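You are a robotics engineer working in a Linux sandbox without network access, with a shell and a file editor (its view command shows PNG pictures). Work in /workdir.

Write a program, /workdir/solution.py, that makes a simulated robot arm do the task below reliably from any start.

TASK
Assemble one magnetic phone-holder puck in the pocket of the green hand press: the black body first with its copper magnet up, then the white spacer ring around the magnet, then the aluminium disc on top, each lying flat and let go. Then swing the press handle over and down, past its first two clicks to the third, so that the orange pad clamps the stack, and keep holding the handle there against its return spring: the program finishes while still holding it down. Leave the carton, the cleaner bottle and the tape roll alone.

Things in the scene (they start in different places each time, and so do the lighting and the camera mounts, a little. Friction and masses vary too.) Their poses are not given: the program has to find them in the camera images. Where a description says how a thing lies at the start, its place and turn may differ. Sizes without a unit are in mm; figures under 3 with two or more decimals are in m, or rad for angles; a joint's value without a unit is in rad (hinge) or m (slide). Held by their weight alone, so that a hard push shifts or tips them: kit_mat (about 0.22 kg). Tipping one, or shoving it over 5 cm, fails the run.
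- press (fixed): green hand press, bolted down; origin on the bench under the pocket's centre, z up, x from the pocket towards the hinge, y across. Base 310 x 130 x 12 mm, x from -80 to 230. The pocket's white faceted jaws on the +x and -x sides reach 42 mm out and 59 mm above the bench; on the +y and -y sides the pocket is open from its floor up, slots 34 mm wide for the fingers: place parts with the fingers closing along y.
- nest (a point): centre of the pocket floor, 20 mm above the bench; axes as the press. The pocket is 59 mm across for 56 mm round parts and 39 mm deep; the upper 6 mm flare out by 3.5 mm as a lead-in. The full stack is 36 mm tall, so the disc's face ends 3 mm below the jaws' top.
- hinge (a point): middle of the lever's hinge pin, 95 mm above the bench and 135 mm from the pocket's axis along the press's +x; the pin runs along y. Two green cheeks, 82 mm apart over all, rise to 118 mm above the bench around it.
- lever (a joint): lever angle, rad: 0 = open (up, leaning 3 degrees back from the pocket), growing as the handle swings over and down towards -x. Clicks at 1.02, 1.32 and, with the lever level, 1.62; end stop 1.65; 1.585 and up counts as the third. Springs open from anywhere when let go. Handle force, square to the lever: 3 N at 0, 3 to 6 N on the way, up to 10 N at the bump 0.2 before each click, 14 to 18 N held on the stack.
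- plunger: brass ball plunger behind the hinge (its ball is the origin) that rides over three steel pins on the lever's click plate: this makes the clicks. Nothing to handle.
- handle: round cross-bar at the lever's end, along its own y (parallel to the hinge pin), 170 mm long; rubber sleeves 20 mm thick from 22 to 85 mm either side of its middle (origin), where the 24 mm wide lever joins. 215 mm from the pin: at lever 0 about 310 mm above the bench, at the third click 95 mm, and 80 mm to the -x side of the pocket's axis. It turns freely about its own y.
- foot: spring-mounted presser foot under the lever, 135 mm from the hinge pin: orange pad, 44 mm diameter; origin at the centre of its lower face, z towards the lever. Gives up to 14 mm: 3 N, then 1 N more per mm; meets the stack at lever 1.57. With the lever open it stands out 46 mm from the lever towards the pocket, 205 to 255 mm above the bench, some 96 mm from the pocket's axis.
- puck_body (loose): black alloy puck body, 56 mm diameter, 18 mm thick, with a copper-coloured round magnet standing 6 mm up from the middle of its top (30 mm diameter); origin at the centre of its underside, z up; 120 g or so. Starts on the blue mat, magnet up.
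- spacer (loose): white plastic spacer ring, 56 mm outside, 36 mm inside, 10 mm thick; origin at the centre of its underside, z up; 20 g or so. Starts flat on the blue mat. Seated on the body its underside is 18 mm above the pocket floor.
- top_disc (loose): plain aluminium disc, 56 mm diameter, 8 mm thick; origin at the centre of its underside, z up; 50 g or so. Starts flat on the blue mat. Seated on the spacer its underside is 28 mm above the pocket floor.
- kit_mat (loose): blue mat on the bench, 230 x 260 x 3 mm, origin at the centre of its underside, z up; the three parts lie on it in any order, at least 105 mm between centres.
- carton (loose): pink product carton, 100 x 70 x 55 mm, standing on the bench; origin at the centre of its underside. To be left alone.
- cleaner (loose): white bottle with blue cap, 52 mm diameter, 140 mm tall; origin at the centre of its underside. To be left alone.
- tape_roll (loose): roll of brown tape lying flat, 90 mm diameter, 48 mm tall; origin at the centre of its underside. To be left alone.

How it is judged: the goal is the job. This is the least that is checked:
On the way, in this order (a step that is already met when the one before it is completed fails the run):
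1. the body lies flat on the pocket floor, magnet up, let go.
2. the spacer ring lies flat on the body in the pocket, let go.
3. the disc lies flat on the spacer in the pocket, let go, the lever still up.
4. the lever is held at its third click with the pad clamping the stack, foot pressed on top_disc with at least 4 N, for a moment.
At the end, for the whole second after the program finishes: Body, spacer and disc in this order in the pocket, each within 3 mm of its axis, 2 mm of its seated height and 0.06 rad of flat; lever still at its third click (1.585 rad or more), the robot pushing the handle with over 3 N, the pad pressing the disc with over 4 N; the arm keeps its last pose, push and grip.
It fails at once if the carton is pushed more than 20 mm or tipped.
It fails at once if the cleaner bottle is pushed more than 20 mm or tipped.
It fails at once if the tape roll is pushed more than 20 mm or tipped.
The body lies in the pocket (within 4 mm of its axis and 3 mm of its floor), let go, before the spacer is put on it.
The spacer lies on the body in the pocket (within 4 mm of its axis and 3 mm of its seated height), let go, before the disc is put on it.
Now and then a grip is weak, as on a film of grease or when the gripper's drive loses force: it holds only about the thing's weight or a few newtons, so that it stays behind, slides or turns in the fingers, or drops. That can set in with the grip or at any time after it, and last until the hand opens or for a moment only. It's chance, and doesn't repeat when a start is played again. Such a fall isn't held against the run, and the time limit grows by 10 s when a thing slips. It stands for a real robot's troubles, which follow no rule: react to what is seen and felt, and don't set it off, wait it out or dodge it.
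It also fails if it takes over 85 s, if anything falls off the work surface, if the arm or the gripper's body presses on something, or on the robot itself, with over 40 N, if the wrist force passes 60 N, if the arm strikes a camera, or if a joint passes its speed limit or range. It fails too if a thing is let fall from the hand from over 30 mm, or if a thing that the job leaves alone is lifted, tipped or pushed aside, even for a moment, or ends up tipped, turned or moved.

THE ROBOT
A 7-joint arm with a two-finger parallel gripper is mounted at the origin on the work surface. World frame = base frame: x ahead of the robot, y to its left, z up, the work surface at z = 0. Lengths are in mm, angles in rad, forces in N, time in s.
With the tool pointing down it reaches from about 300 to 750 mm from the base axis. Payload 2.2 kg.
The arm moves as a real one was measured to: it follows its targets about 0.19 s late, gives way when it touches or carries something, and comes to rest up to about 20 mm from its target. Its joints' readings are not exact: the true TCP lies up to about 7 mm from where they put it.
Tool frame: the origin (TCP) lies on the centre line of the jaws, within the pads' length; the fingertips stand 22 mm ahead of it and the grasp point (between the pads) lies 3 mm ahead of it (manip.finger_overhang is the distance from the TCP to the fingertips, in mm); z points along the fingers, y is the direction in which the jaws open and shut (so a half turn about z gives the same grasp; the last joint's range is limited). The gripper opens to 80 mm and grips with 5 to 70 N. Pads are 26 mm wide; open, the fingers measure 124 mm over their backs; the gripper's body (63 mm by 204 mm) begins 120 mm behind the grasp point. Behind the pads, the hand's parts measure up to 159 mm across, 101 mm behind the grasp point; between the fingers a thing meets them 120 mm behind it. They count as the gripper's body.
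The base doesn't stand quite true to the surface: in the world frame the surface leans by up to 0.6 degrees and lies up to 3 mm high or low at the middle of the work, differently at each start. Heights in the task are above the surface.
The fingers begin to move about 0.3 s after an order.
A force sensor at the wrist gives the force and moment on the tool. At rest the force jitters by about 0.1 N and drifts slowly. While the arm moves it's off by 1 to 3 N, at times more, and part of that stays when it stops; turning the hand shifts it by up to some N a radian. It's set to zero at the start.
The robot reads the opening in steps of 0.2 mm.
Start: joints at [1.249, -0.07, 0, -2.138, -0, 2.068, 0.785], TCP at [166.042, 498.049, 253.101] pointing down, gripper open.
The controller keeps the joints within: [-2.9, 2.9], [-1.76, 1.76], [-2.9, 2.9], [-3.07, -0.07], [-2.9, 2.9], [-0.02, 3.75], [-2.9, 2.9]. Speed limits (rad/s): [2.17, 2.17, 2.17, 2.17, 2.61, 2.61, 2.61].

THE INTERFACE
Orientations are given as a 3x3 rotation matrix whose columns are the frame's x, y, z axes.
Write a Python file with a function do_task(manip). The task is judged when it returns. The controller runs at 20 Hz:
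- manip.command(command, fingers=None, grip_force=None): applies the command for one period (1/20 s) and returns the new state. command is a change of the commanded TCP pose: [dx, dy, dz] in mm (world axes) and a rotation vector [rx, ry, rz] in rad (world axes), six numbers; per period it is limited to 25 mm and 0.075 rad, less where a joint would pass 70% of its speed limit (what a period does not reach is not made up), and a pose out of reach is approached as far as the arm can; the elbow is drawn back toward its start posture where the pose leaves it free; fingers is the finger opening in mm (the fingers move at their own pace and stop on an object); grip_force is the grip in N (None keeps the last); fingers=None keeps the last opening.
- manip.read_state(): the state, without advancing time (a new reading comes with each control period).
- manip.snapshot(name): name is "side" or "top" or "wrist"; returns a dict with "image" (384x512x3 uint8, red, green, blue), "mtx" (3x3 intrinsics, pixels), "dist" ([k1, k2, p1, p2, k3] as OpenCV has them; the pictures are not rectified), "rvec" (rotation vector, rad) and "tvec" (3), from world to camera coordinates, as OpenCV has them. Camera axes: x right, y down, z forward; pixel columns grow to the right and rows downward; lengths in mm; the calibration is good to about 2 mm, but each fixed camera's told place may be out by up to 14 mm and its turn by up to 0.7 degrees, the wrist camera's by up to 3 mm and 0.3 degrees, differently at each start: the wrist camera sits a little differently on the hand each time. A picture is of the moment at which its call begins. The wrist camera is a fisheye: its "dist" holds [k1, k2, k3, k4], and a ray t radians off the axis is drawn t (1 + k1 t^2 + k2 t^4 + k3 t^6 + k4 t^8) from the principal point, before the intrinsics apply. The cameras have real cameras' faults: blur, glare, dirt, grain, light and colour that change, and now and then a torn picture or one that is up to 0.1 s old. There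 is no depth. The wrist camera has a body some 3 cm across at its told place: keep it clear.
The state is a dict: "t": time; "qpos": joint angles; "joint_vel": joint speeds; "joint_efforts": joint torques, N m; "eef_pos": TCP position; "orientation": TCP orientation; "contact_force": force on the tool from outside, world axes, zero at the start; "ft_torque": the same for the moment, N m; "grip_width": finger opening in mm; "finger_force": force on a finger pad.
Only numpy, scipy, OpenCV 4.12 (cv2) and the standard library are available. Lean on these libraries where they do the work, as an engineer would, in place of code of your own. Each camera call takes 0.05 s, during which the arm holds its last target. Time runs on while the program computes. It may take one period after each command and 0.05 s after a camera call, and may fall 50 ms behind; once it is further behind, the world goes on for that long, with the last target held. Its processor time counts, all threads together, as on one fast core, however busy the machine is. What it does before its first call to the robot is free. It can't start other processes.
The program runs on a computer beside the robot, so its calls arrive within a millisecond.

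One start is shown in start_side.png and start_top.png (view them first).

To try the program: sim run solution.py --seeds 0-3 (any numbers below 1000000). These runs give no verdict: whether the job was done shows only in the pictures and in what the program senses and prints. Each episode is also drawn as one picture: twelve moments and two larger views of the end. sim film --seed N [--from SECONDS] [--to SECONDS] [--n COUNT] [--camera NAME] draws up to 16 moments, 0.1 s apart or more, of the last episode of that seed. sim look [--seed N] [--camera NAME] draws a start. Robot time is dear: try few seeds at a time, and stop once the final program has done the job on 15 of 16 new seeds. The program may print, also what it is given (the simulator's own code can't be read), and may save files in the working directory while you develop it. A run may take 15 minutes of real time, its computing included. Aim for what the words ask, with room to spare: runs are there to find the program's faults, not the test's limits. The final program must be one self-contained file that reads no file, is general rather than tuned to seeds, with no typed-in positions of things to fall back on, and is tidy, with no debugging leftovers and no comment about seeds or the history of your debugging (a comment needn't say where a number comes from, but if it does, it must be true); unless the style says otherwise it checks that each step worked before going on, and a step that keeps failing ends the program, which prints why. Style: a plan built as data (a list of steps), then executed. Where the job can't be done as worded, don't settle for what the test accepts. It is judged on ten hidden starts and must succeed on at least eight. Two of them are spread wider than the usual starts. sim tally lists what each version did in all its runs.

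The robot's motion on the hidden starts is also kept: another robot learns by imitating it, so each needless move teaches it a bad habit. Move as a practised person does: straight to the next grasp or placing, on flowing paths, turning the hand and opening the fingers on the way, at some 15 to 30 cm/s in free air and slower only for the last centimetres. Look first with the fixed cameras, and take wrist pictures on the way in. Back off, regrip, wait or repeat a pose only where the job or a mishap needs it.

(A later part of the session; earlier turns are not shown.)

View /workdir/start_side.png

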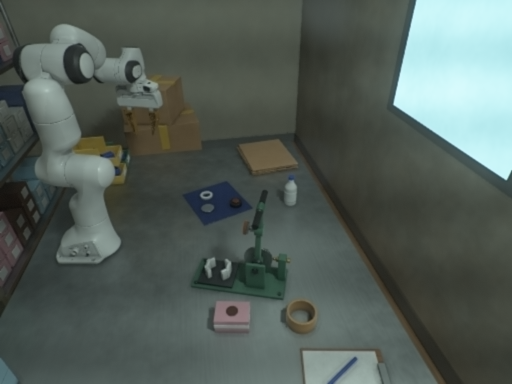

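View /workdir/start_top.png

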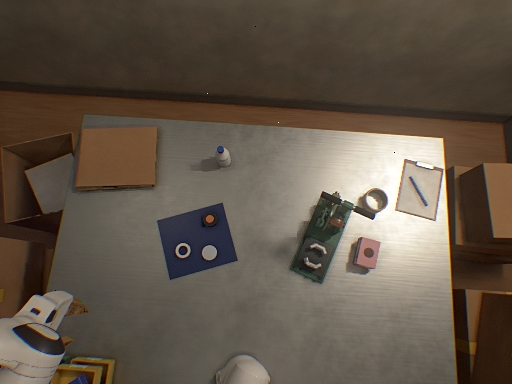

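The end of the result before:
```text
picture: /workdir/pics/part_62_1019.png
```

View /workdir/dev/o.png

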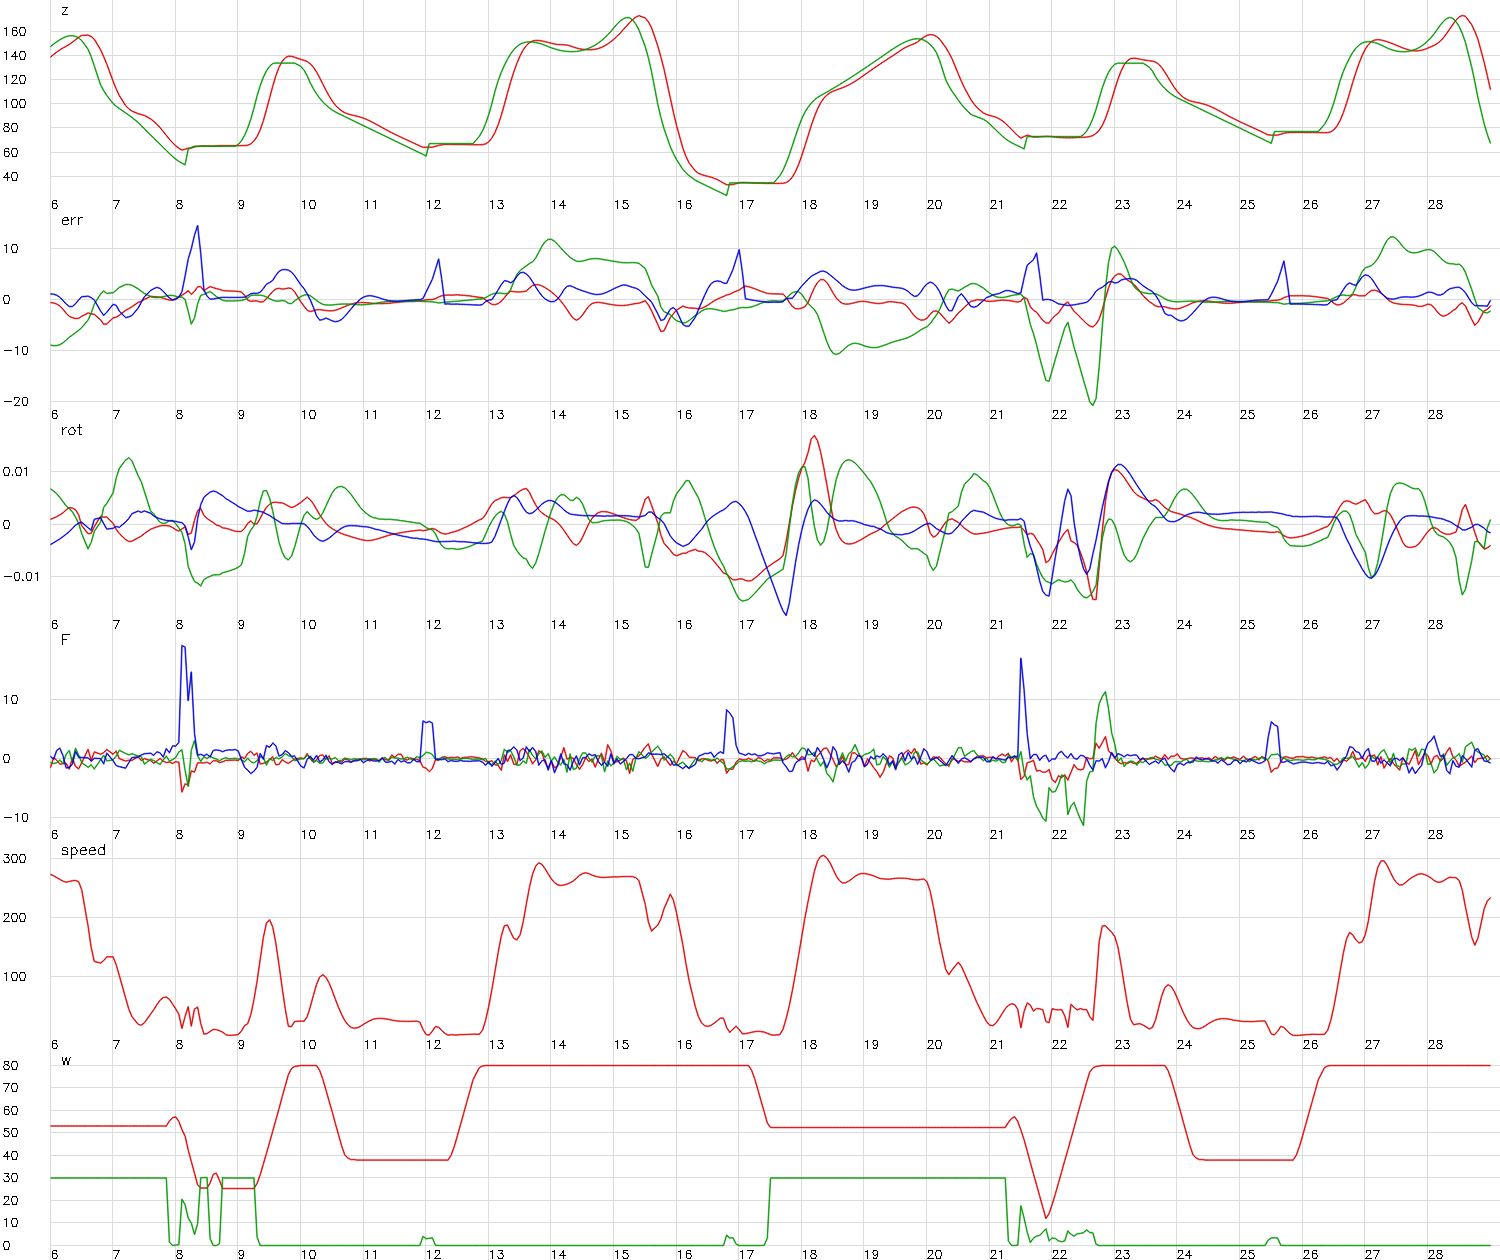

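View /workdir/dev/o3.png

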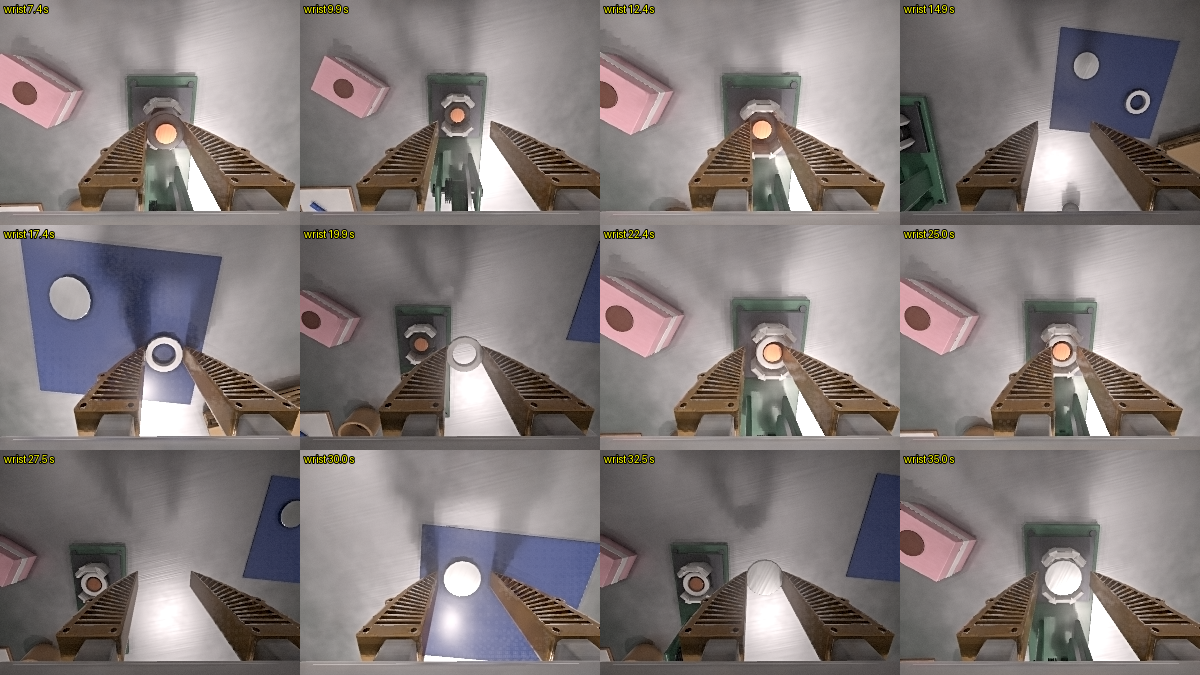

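```bash
cd /workdir && PYTHONPATH=dev python3 - <<'E'
from ed import *
rep('''            raise Mishap(f"the {part.name} stuck''','''            self.lost.add(part.name)
            raise Mishap(f"the {part.name} stuck''')
save()
E
md5sum solution.py; sim run solution.py --seeds 1020-1023 | grep -v drawn; python3 dev/sheet.py 1020 1021 1022 1023
```

View /workdir/dev/o.png

```text
dbcc30d3ebb3a52bc593db9bd1cb66bf  solution.py
seed 1020: ran (33.88 s, 0.08 s of it while the program computed)
  peaks (forces smoothed over 0.04 s; joint_speed as a share of its limit): {'wrist_N': 24.88, 'joint_speed': 0.59}
  printed:
    Done at 32.6 s: holding the handle down with 22 N.
seed 1021: ran (35.98 s, 0.13 s of it while the program computed)
  peaks (forces smoothed over 0.04 s; joint_speed as a share of its limit): {'wrist_N': 22.49, 'joint_speed': 0.59}
  printed:
    Done at 34.7 s: holding the handle down with 20 N.
seed 1022: ran (33.34 s, 0.14 s of it while the program computed)
  peaks (forces smoothed over 0.04 s; joint_speed as a share of its limit): {'wrist_N': 25.0, 'joint_speed': 0.61}
  printed:
    13.4 s, seat the spacer: the grip went weak
    Done at 32.0 s: holding the handle down with 21 N.
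seed 1023: ran (32.44 s, 0.14 s of it while the program computed)
  peaks (forces smoothed over 0.04 s; joint_speed as a share of its limit): {'wrist_N': 27.49, 'joint_speed': 0.57}
  printed:
    Done at 31.1 s: holding the handle down with 22 N.
4 run
```

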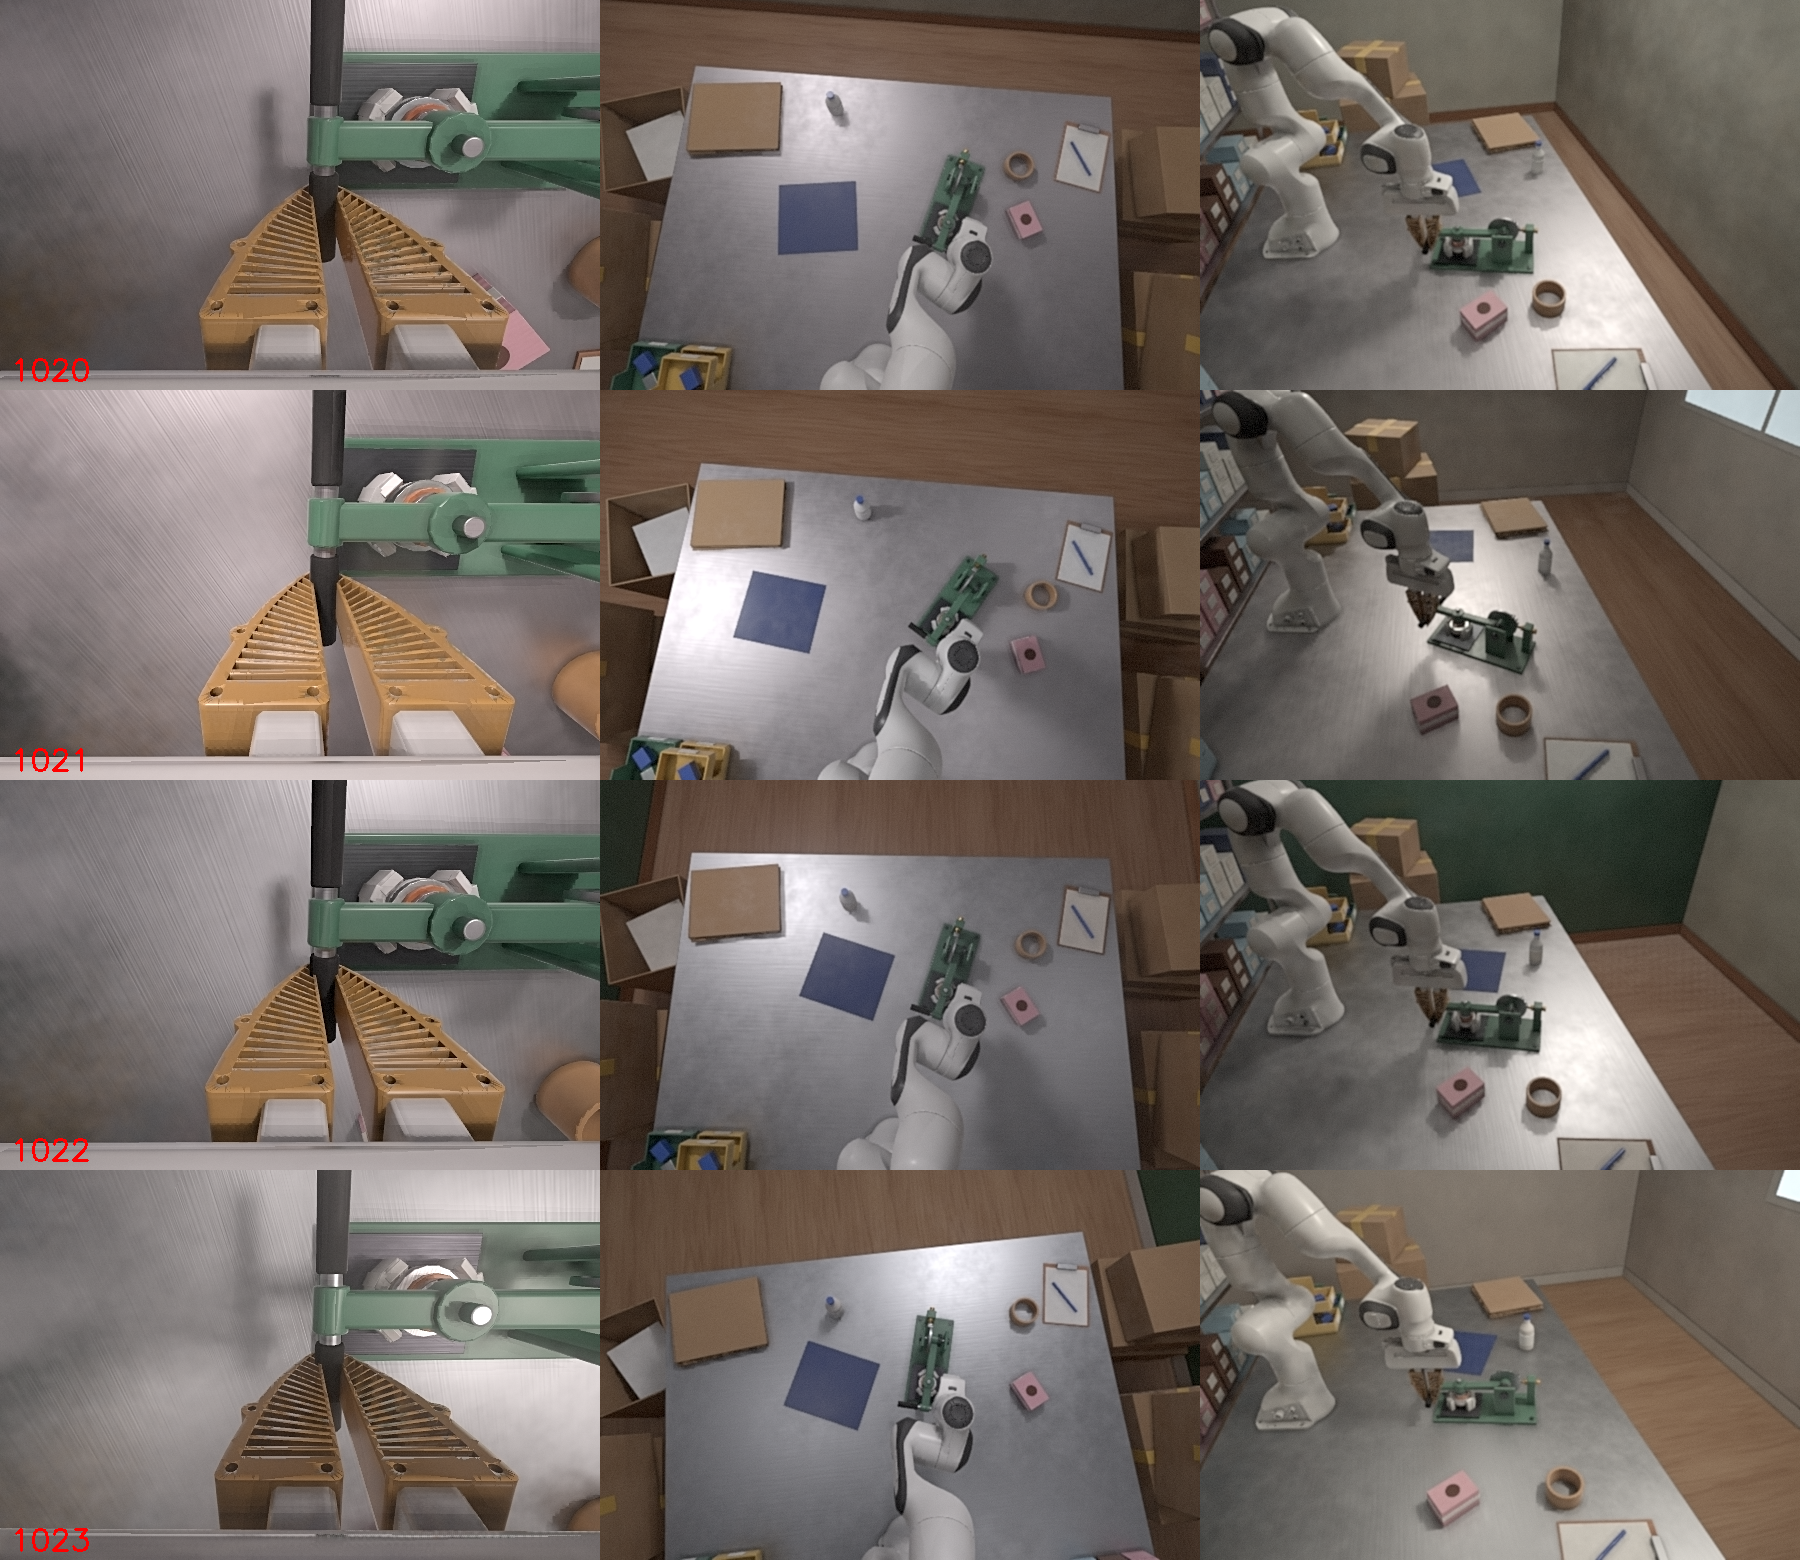

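```bash
cd /workdir && sim run solution.py --seeds 1024-1027 | grep -v drawn; python3 dev/sheet.py 1024 1025 1026 1027
```

View /workdir/dev/o.png

```text
seed 1024: ran (35.7 s, 0.15 s of it while the program computed)
  peaks (forces smoothed over 0.04 s; joint_speed as a share of its limit): {'wrist_N': 20.64, 'joint_speed': 0.59}
  printed:
    Done at 34.4 s: holding the handle down with 21 N.
seed 1025: ran (32.03 s, 0.18 s of it while the program computed)
  peaks (forces smoothed over 0.04 s; joint_speed as a share of its limit): {'wrist_N': 26.32, 'joint_speed': 0.6}
  printed:
    Done at 30.7 s: holding the handle down with 21 N.
seed 1026: ran (33.1 s, 0.15 s of it while the program computed)
  peaks (forces smoothed over 0.04 s; joint_speed as a share of its limit): {'wrist_N': 27.4, 'joint_speed': 0.6}
  printed:
    Done at 31.8 s: holding the handle down with 21 N.
seed 1027: ran (31.18 s, 0.13 s of it while the program computed)
  peaks (forces smoothed over 0.04 s; joint_speed as a share of its limit): {'wrist_N': 24.57, 'joint_speed': 0.6}
  printed:
    Done at 29.9 s: holding the handle down with 21 N.
4 run
```

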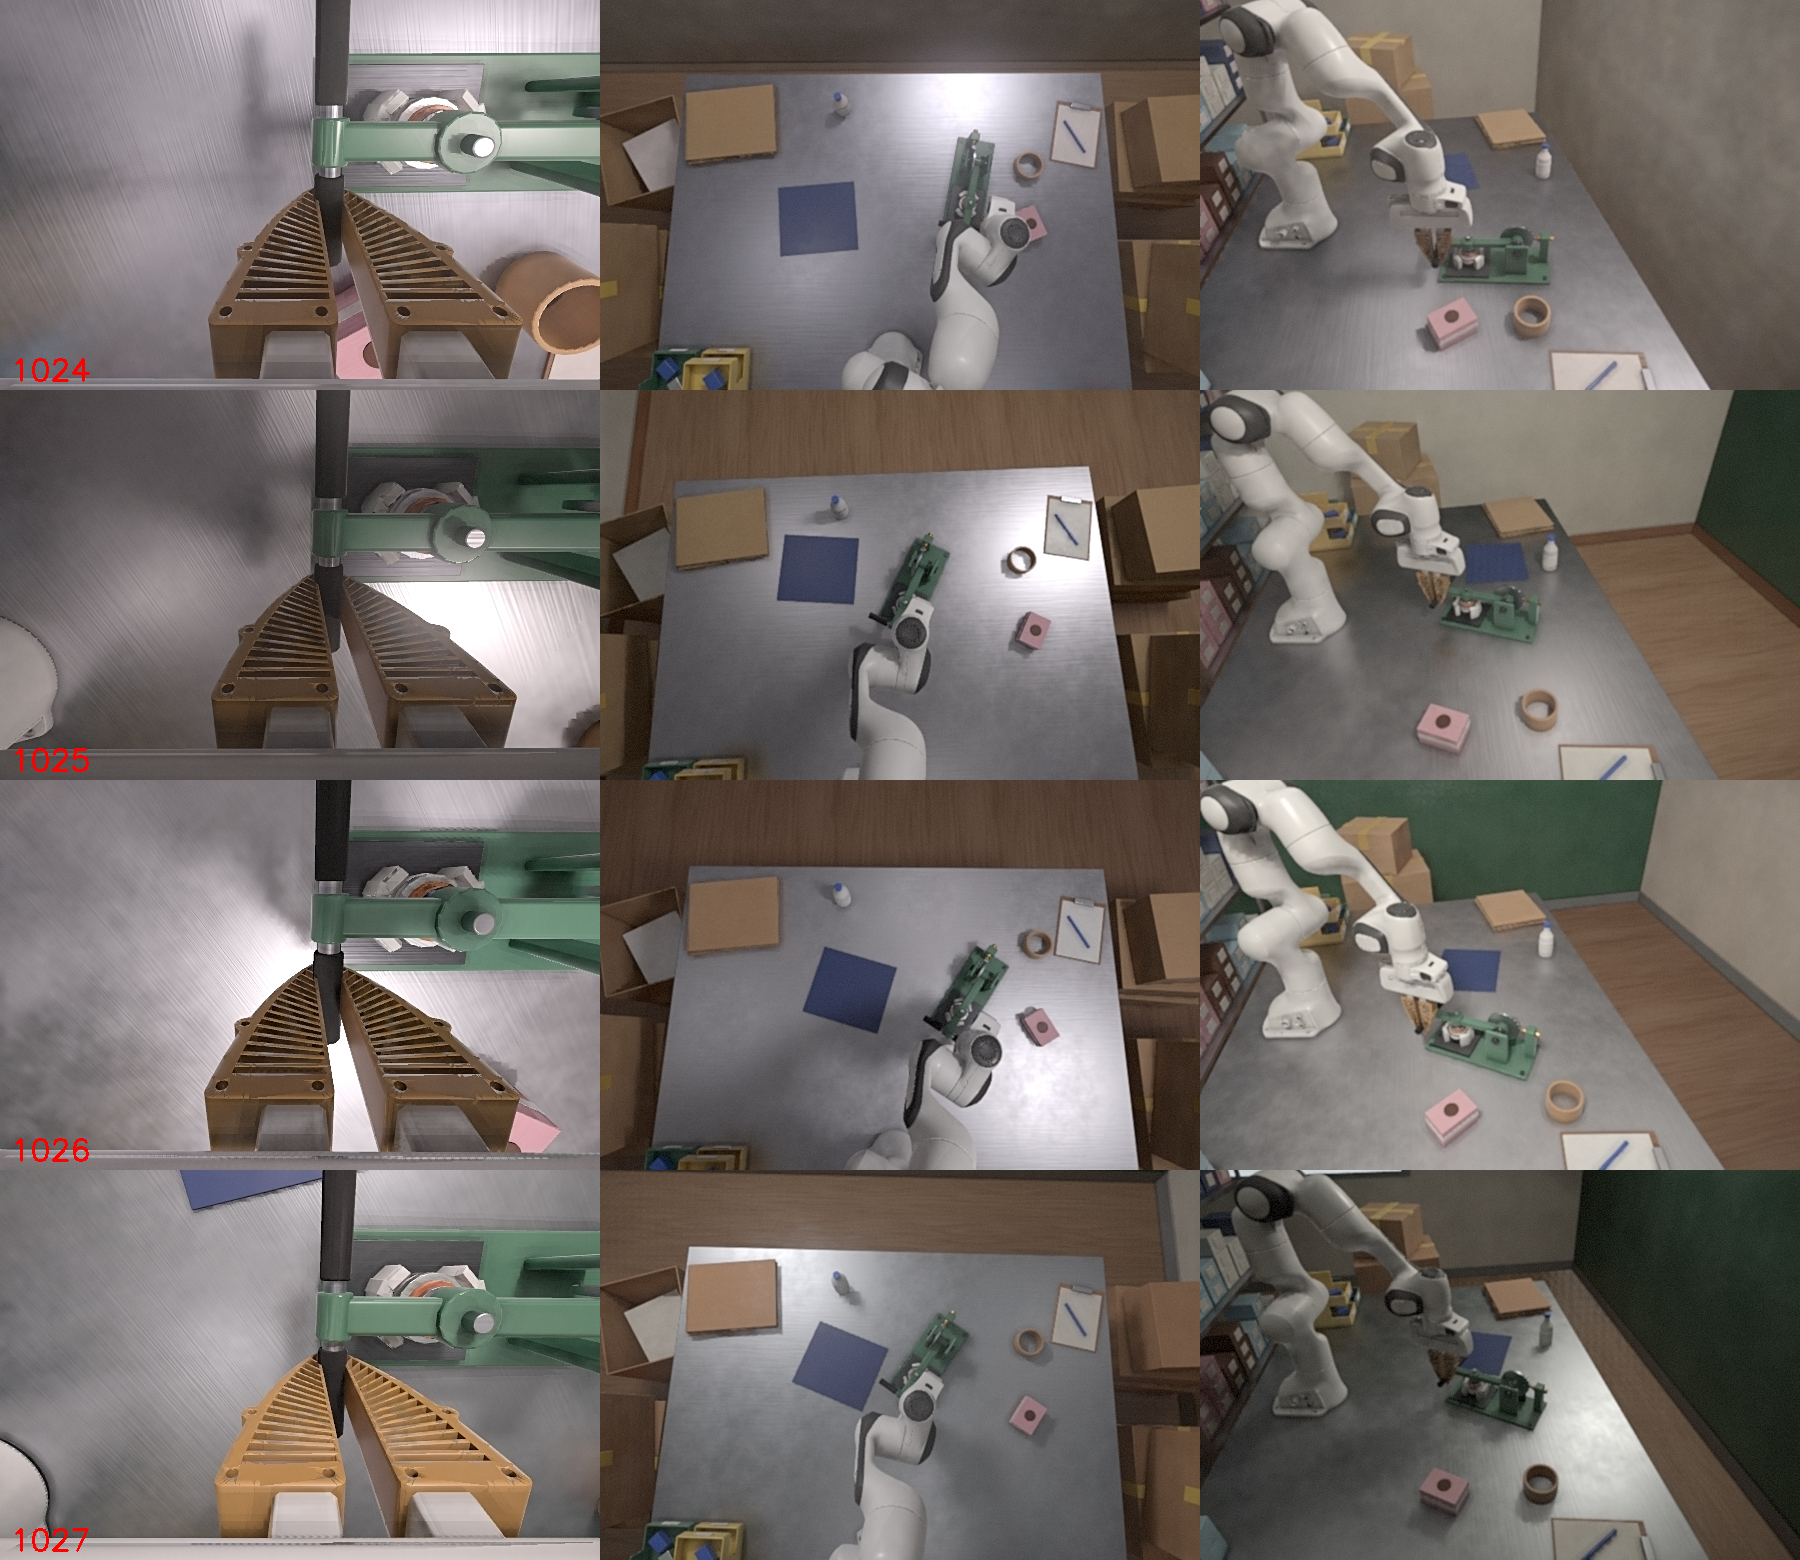

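```bash
cd /workdir && sim run solution.py --seeds 1028-1031 | grep -v drawn; python3 dev/sheet.py 1028 1029 1030 1031
```

View /workdir/dev/o.png

```text
seed 1028: ran (32.19 s, 0.14 s of it while the program computed)
  peaks (forces smoothed over 0.04 s; joint_speed as a share of its limit): {'wrist_N': 27.65, 'joint_speed': 0.59}
  printed:
    Done at 30.9 s: holding the handle down with 21 N.
seed 1029: ran (34.75 s, 0.15 s of it while the program computed)
  peaks (forces smoothed over 0.04 s; joint_speed as a share of its limit): {'wrist_N': 25.37, 'joint_speed': 0.59}
  printed:
    Done at 33.5 s: holding the handle down with 21 N.
seed 1030: ran (33.43 s, 0.28 s of it while the program computed)
  peaks (forces smoothed over 0.04 s; joint_speed as a share of its limit): {'wrist_N': 27.27, 'joint_speed': 0.62}
  printed:
    Done at 32.1 s: holding the handle down with 22 N.
seed 1031: ran (33.36 s, 0.16 s of it while the program computed)
  peaks (forces smoothed over 0.04 s; joint_speed as a share of its limit): {'wrist_N': 22.04, 'joint_speed': 0.59}
  printed:
    Done at 32.1 s: holding the handle down with 21 N.
4 run
```

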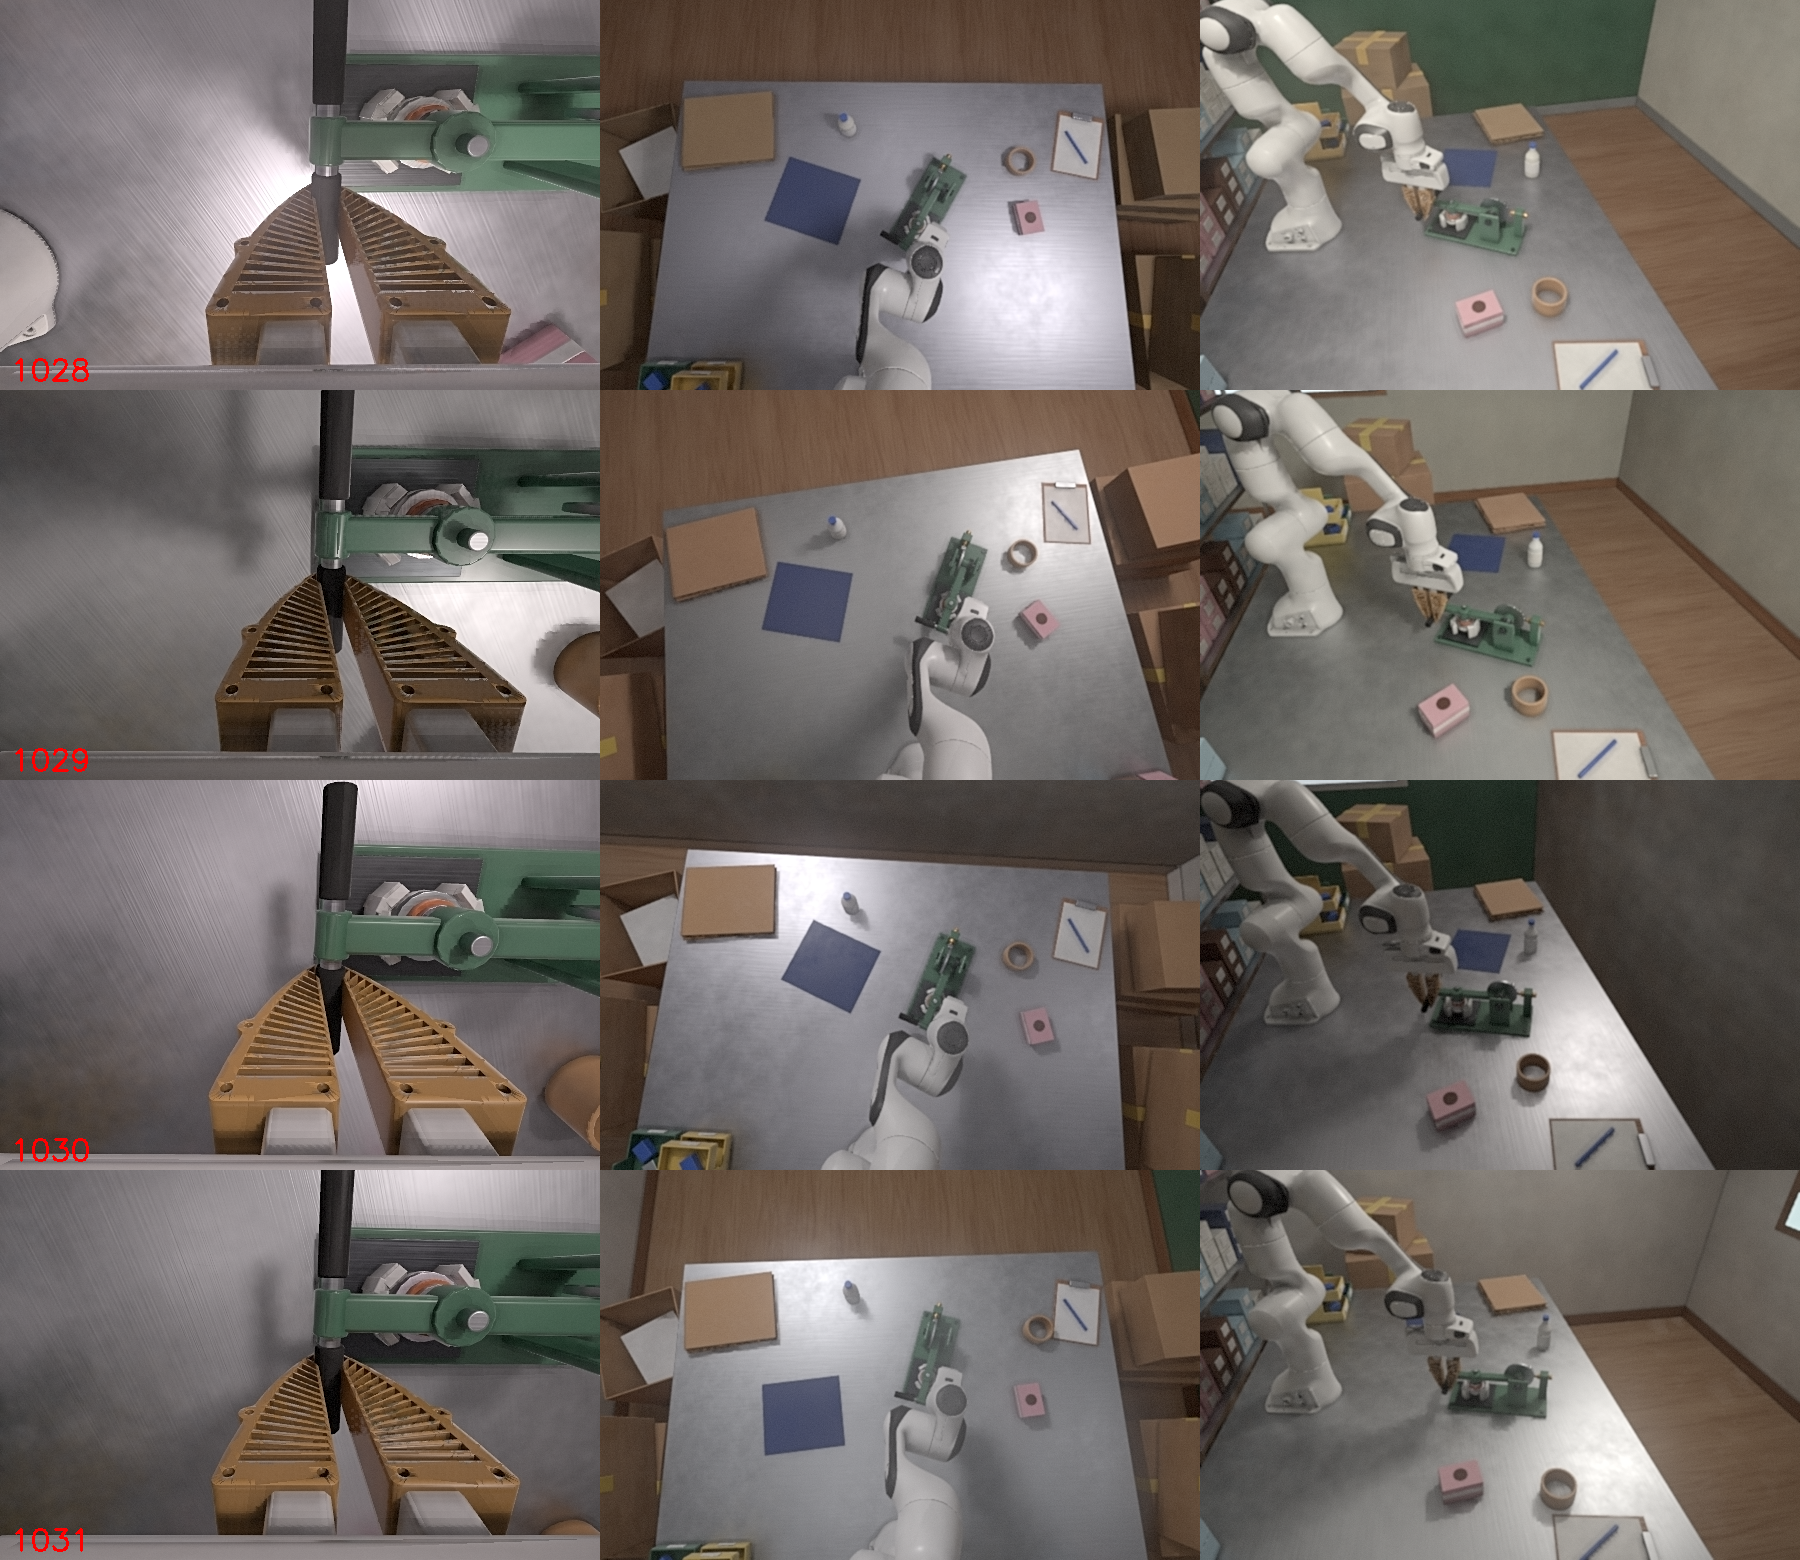

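```bash
cd /workdir && sim run solution.py --seeds 1032-1035 | grep -v drawn; python3 dev/sheet.py 1032 1033 1034 1035; sim tally | tail -4; md5sum solution.py; grep -n -i -E "seed|debug|open\(|todo" solution.py
```

View /workdir/dev/o.png

```text
seed 1032: ran (31.32 s, 0.17 s of it while the program computed)
  peaks (forces smoothed over 0.04 s; joint_speed as a share of its limit): {'wrist_N': 20.81, 'joint_speed': 0.6}
  printed:
    Done at 30.0 s: holding the handle down with 21 N.
seed 1033: ran (37.33 s, 0.13 s of it while the program computed)
  peaks (forces smoothed over 0.04 s; joint_speed as a share of its limit): {'wrist_N': 24.5, 'joint_speed': 0.61}
  printed:
    8.6 s, seat the body: the body was felt +6 mm from its seat
    17.0 s, seat the spacer: the grip went weak
    Done at 36.0 s: holding the handle down with 21 N.
seed 1034: ran (35.76 s, 0.16 s of it while the program computed)
  peaks (forces smoothed over 0.04 s; joint_speed as a share of its limit): {'wrist_N': 25.2, 'joint_speed': 0.6}
  printed:
    9.1 s, seat the body: the body was felt +6 mm from its seat
    Done at 34.5 s: holding the handle down with 22 N.
seed 1035: ran (34.66 s, 0.16 s of it while the program computed)
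  peaks (forces smoothed over 0.04 s; joint_speed as a share of its limit): {'wrist_N': 25.41, 'joint_speed': 0.6}
  printed:
    Done at 33.4 s: holding the handle down with 21 N.
4 run
version 9, dev/inj.py: 5 runs, on seeds 111,175,178,1019; peak wrist force 28 N, highest fall 48 mm, largest shift of a thing to be left alone 3 mm
version 10, solution.py: 4 runs, on seeds 1000-1003; peak wrist force 29 N, highest fall 0 mm, largest shift of a thing to be left alone 7 mm
version 11, solution.py: 16 runs, on seeds 1004-1019; peak wrist force 29 N, highest fall 0 mm, largest shift of a thing to be left alone 3 mm
version 12, solution.py as it stands: 16 runs, on seeds 1020-1035; peak wrist force 28 N, highest fall 1 mm, largest shift of a thing to be left alone 3 mm
dbcc30d3ebb3a52bc593db9bd1cb66bf  solution.py
```

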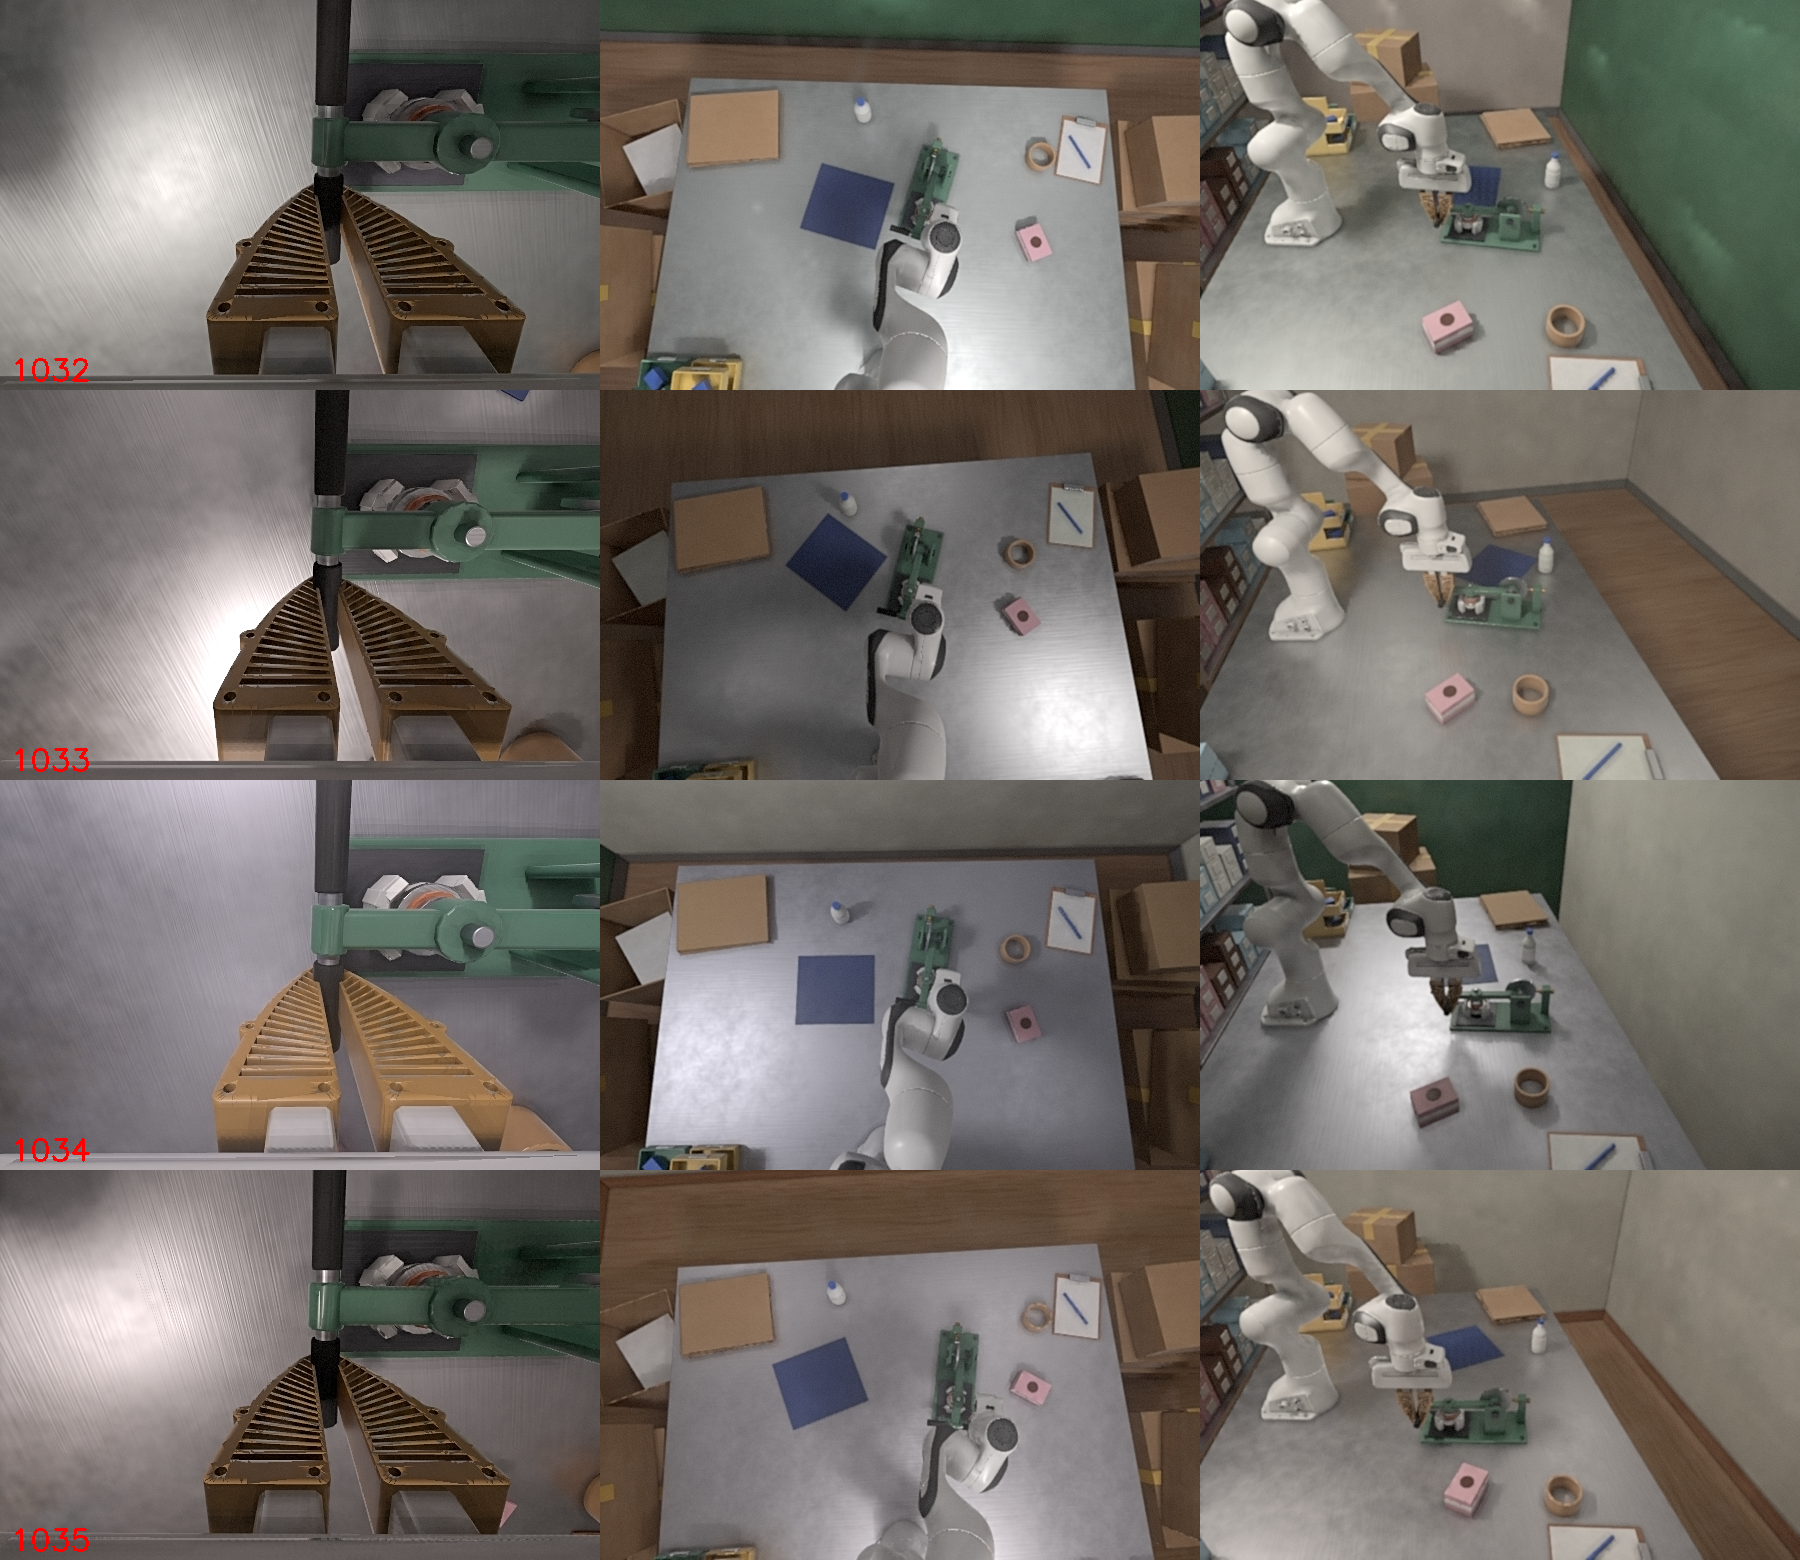

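```bash
cd /workdir && for s in 1033 1034; do sim film --seed $s --camera wrist --from 4.6 --to 13 --n 8 | grep -o '/workdir.*png'; done > /tmp/f; python3 -c "
import cv2,numpy as np
I=[cv2.imread(f.strip()) for f in open('/tmp/f')]; cv2.imwrite('dev/o.png',cv2.resize(np.vstack(I),None,fx=1.4,fy=1.4))"
```

View /workdir/dev/o.png

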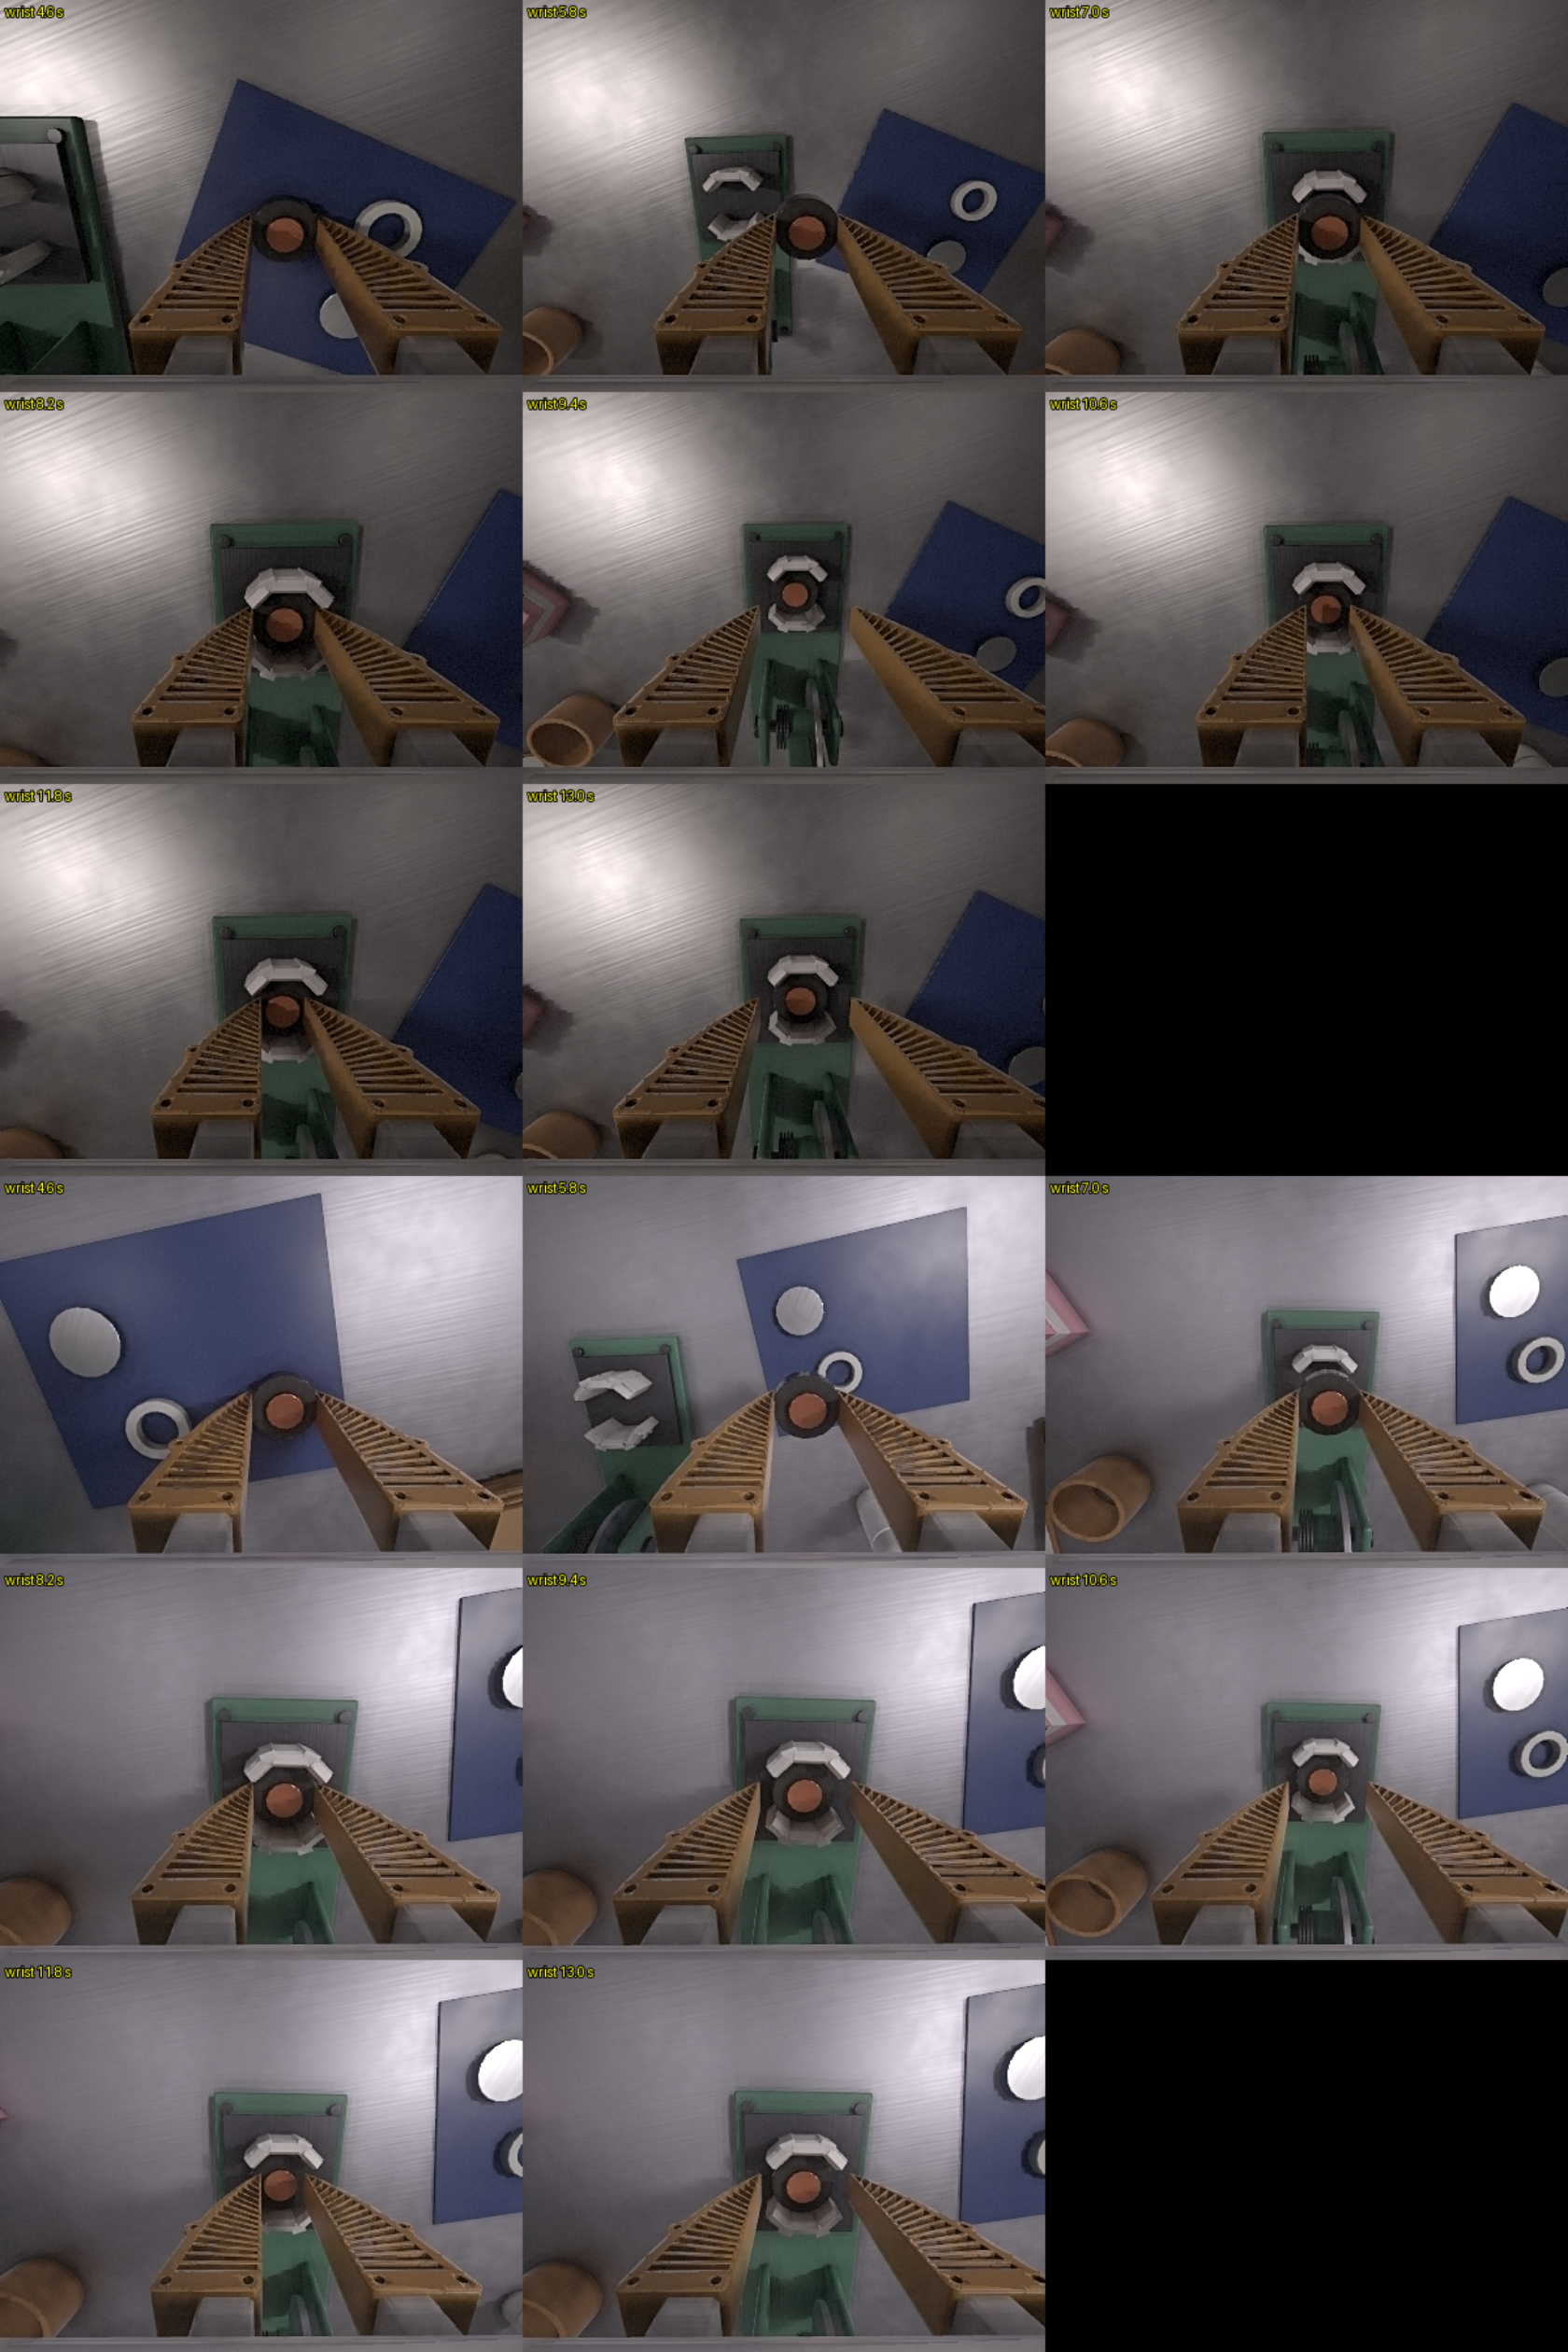

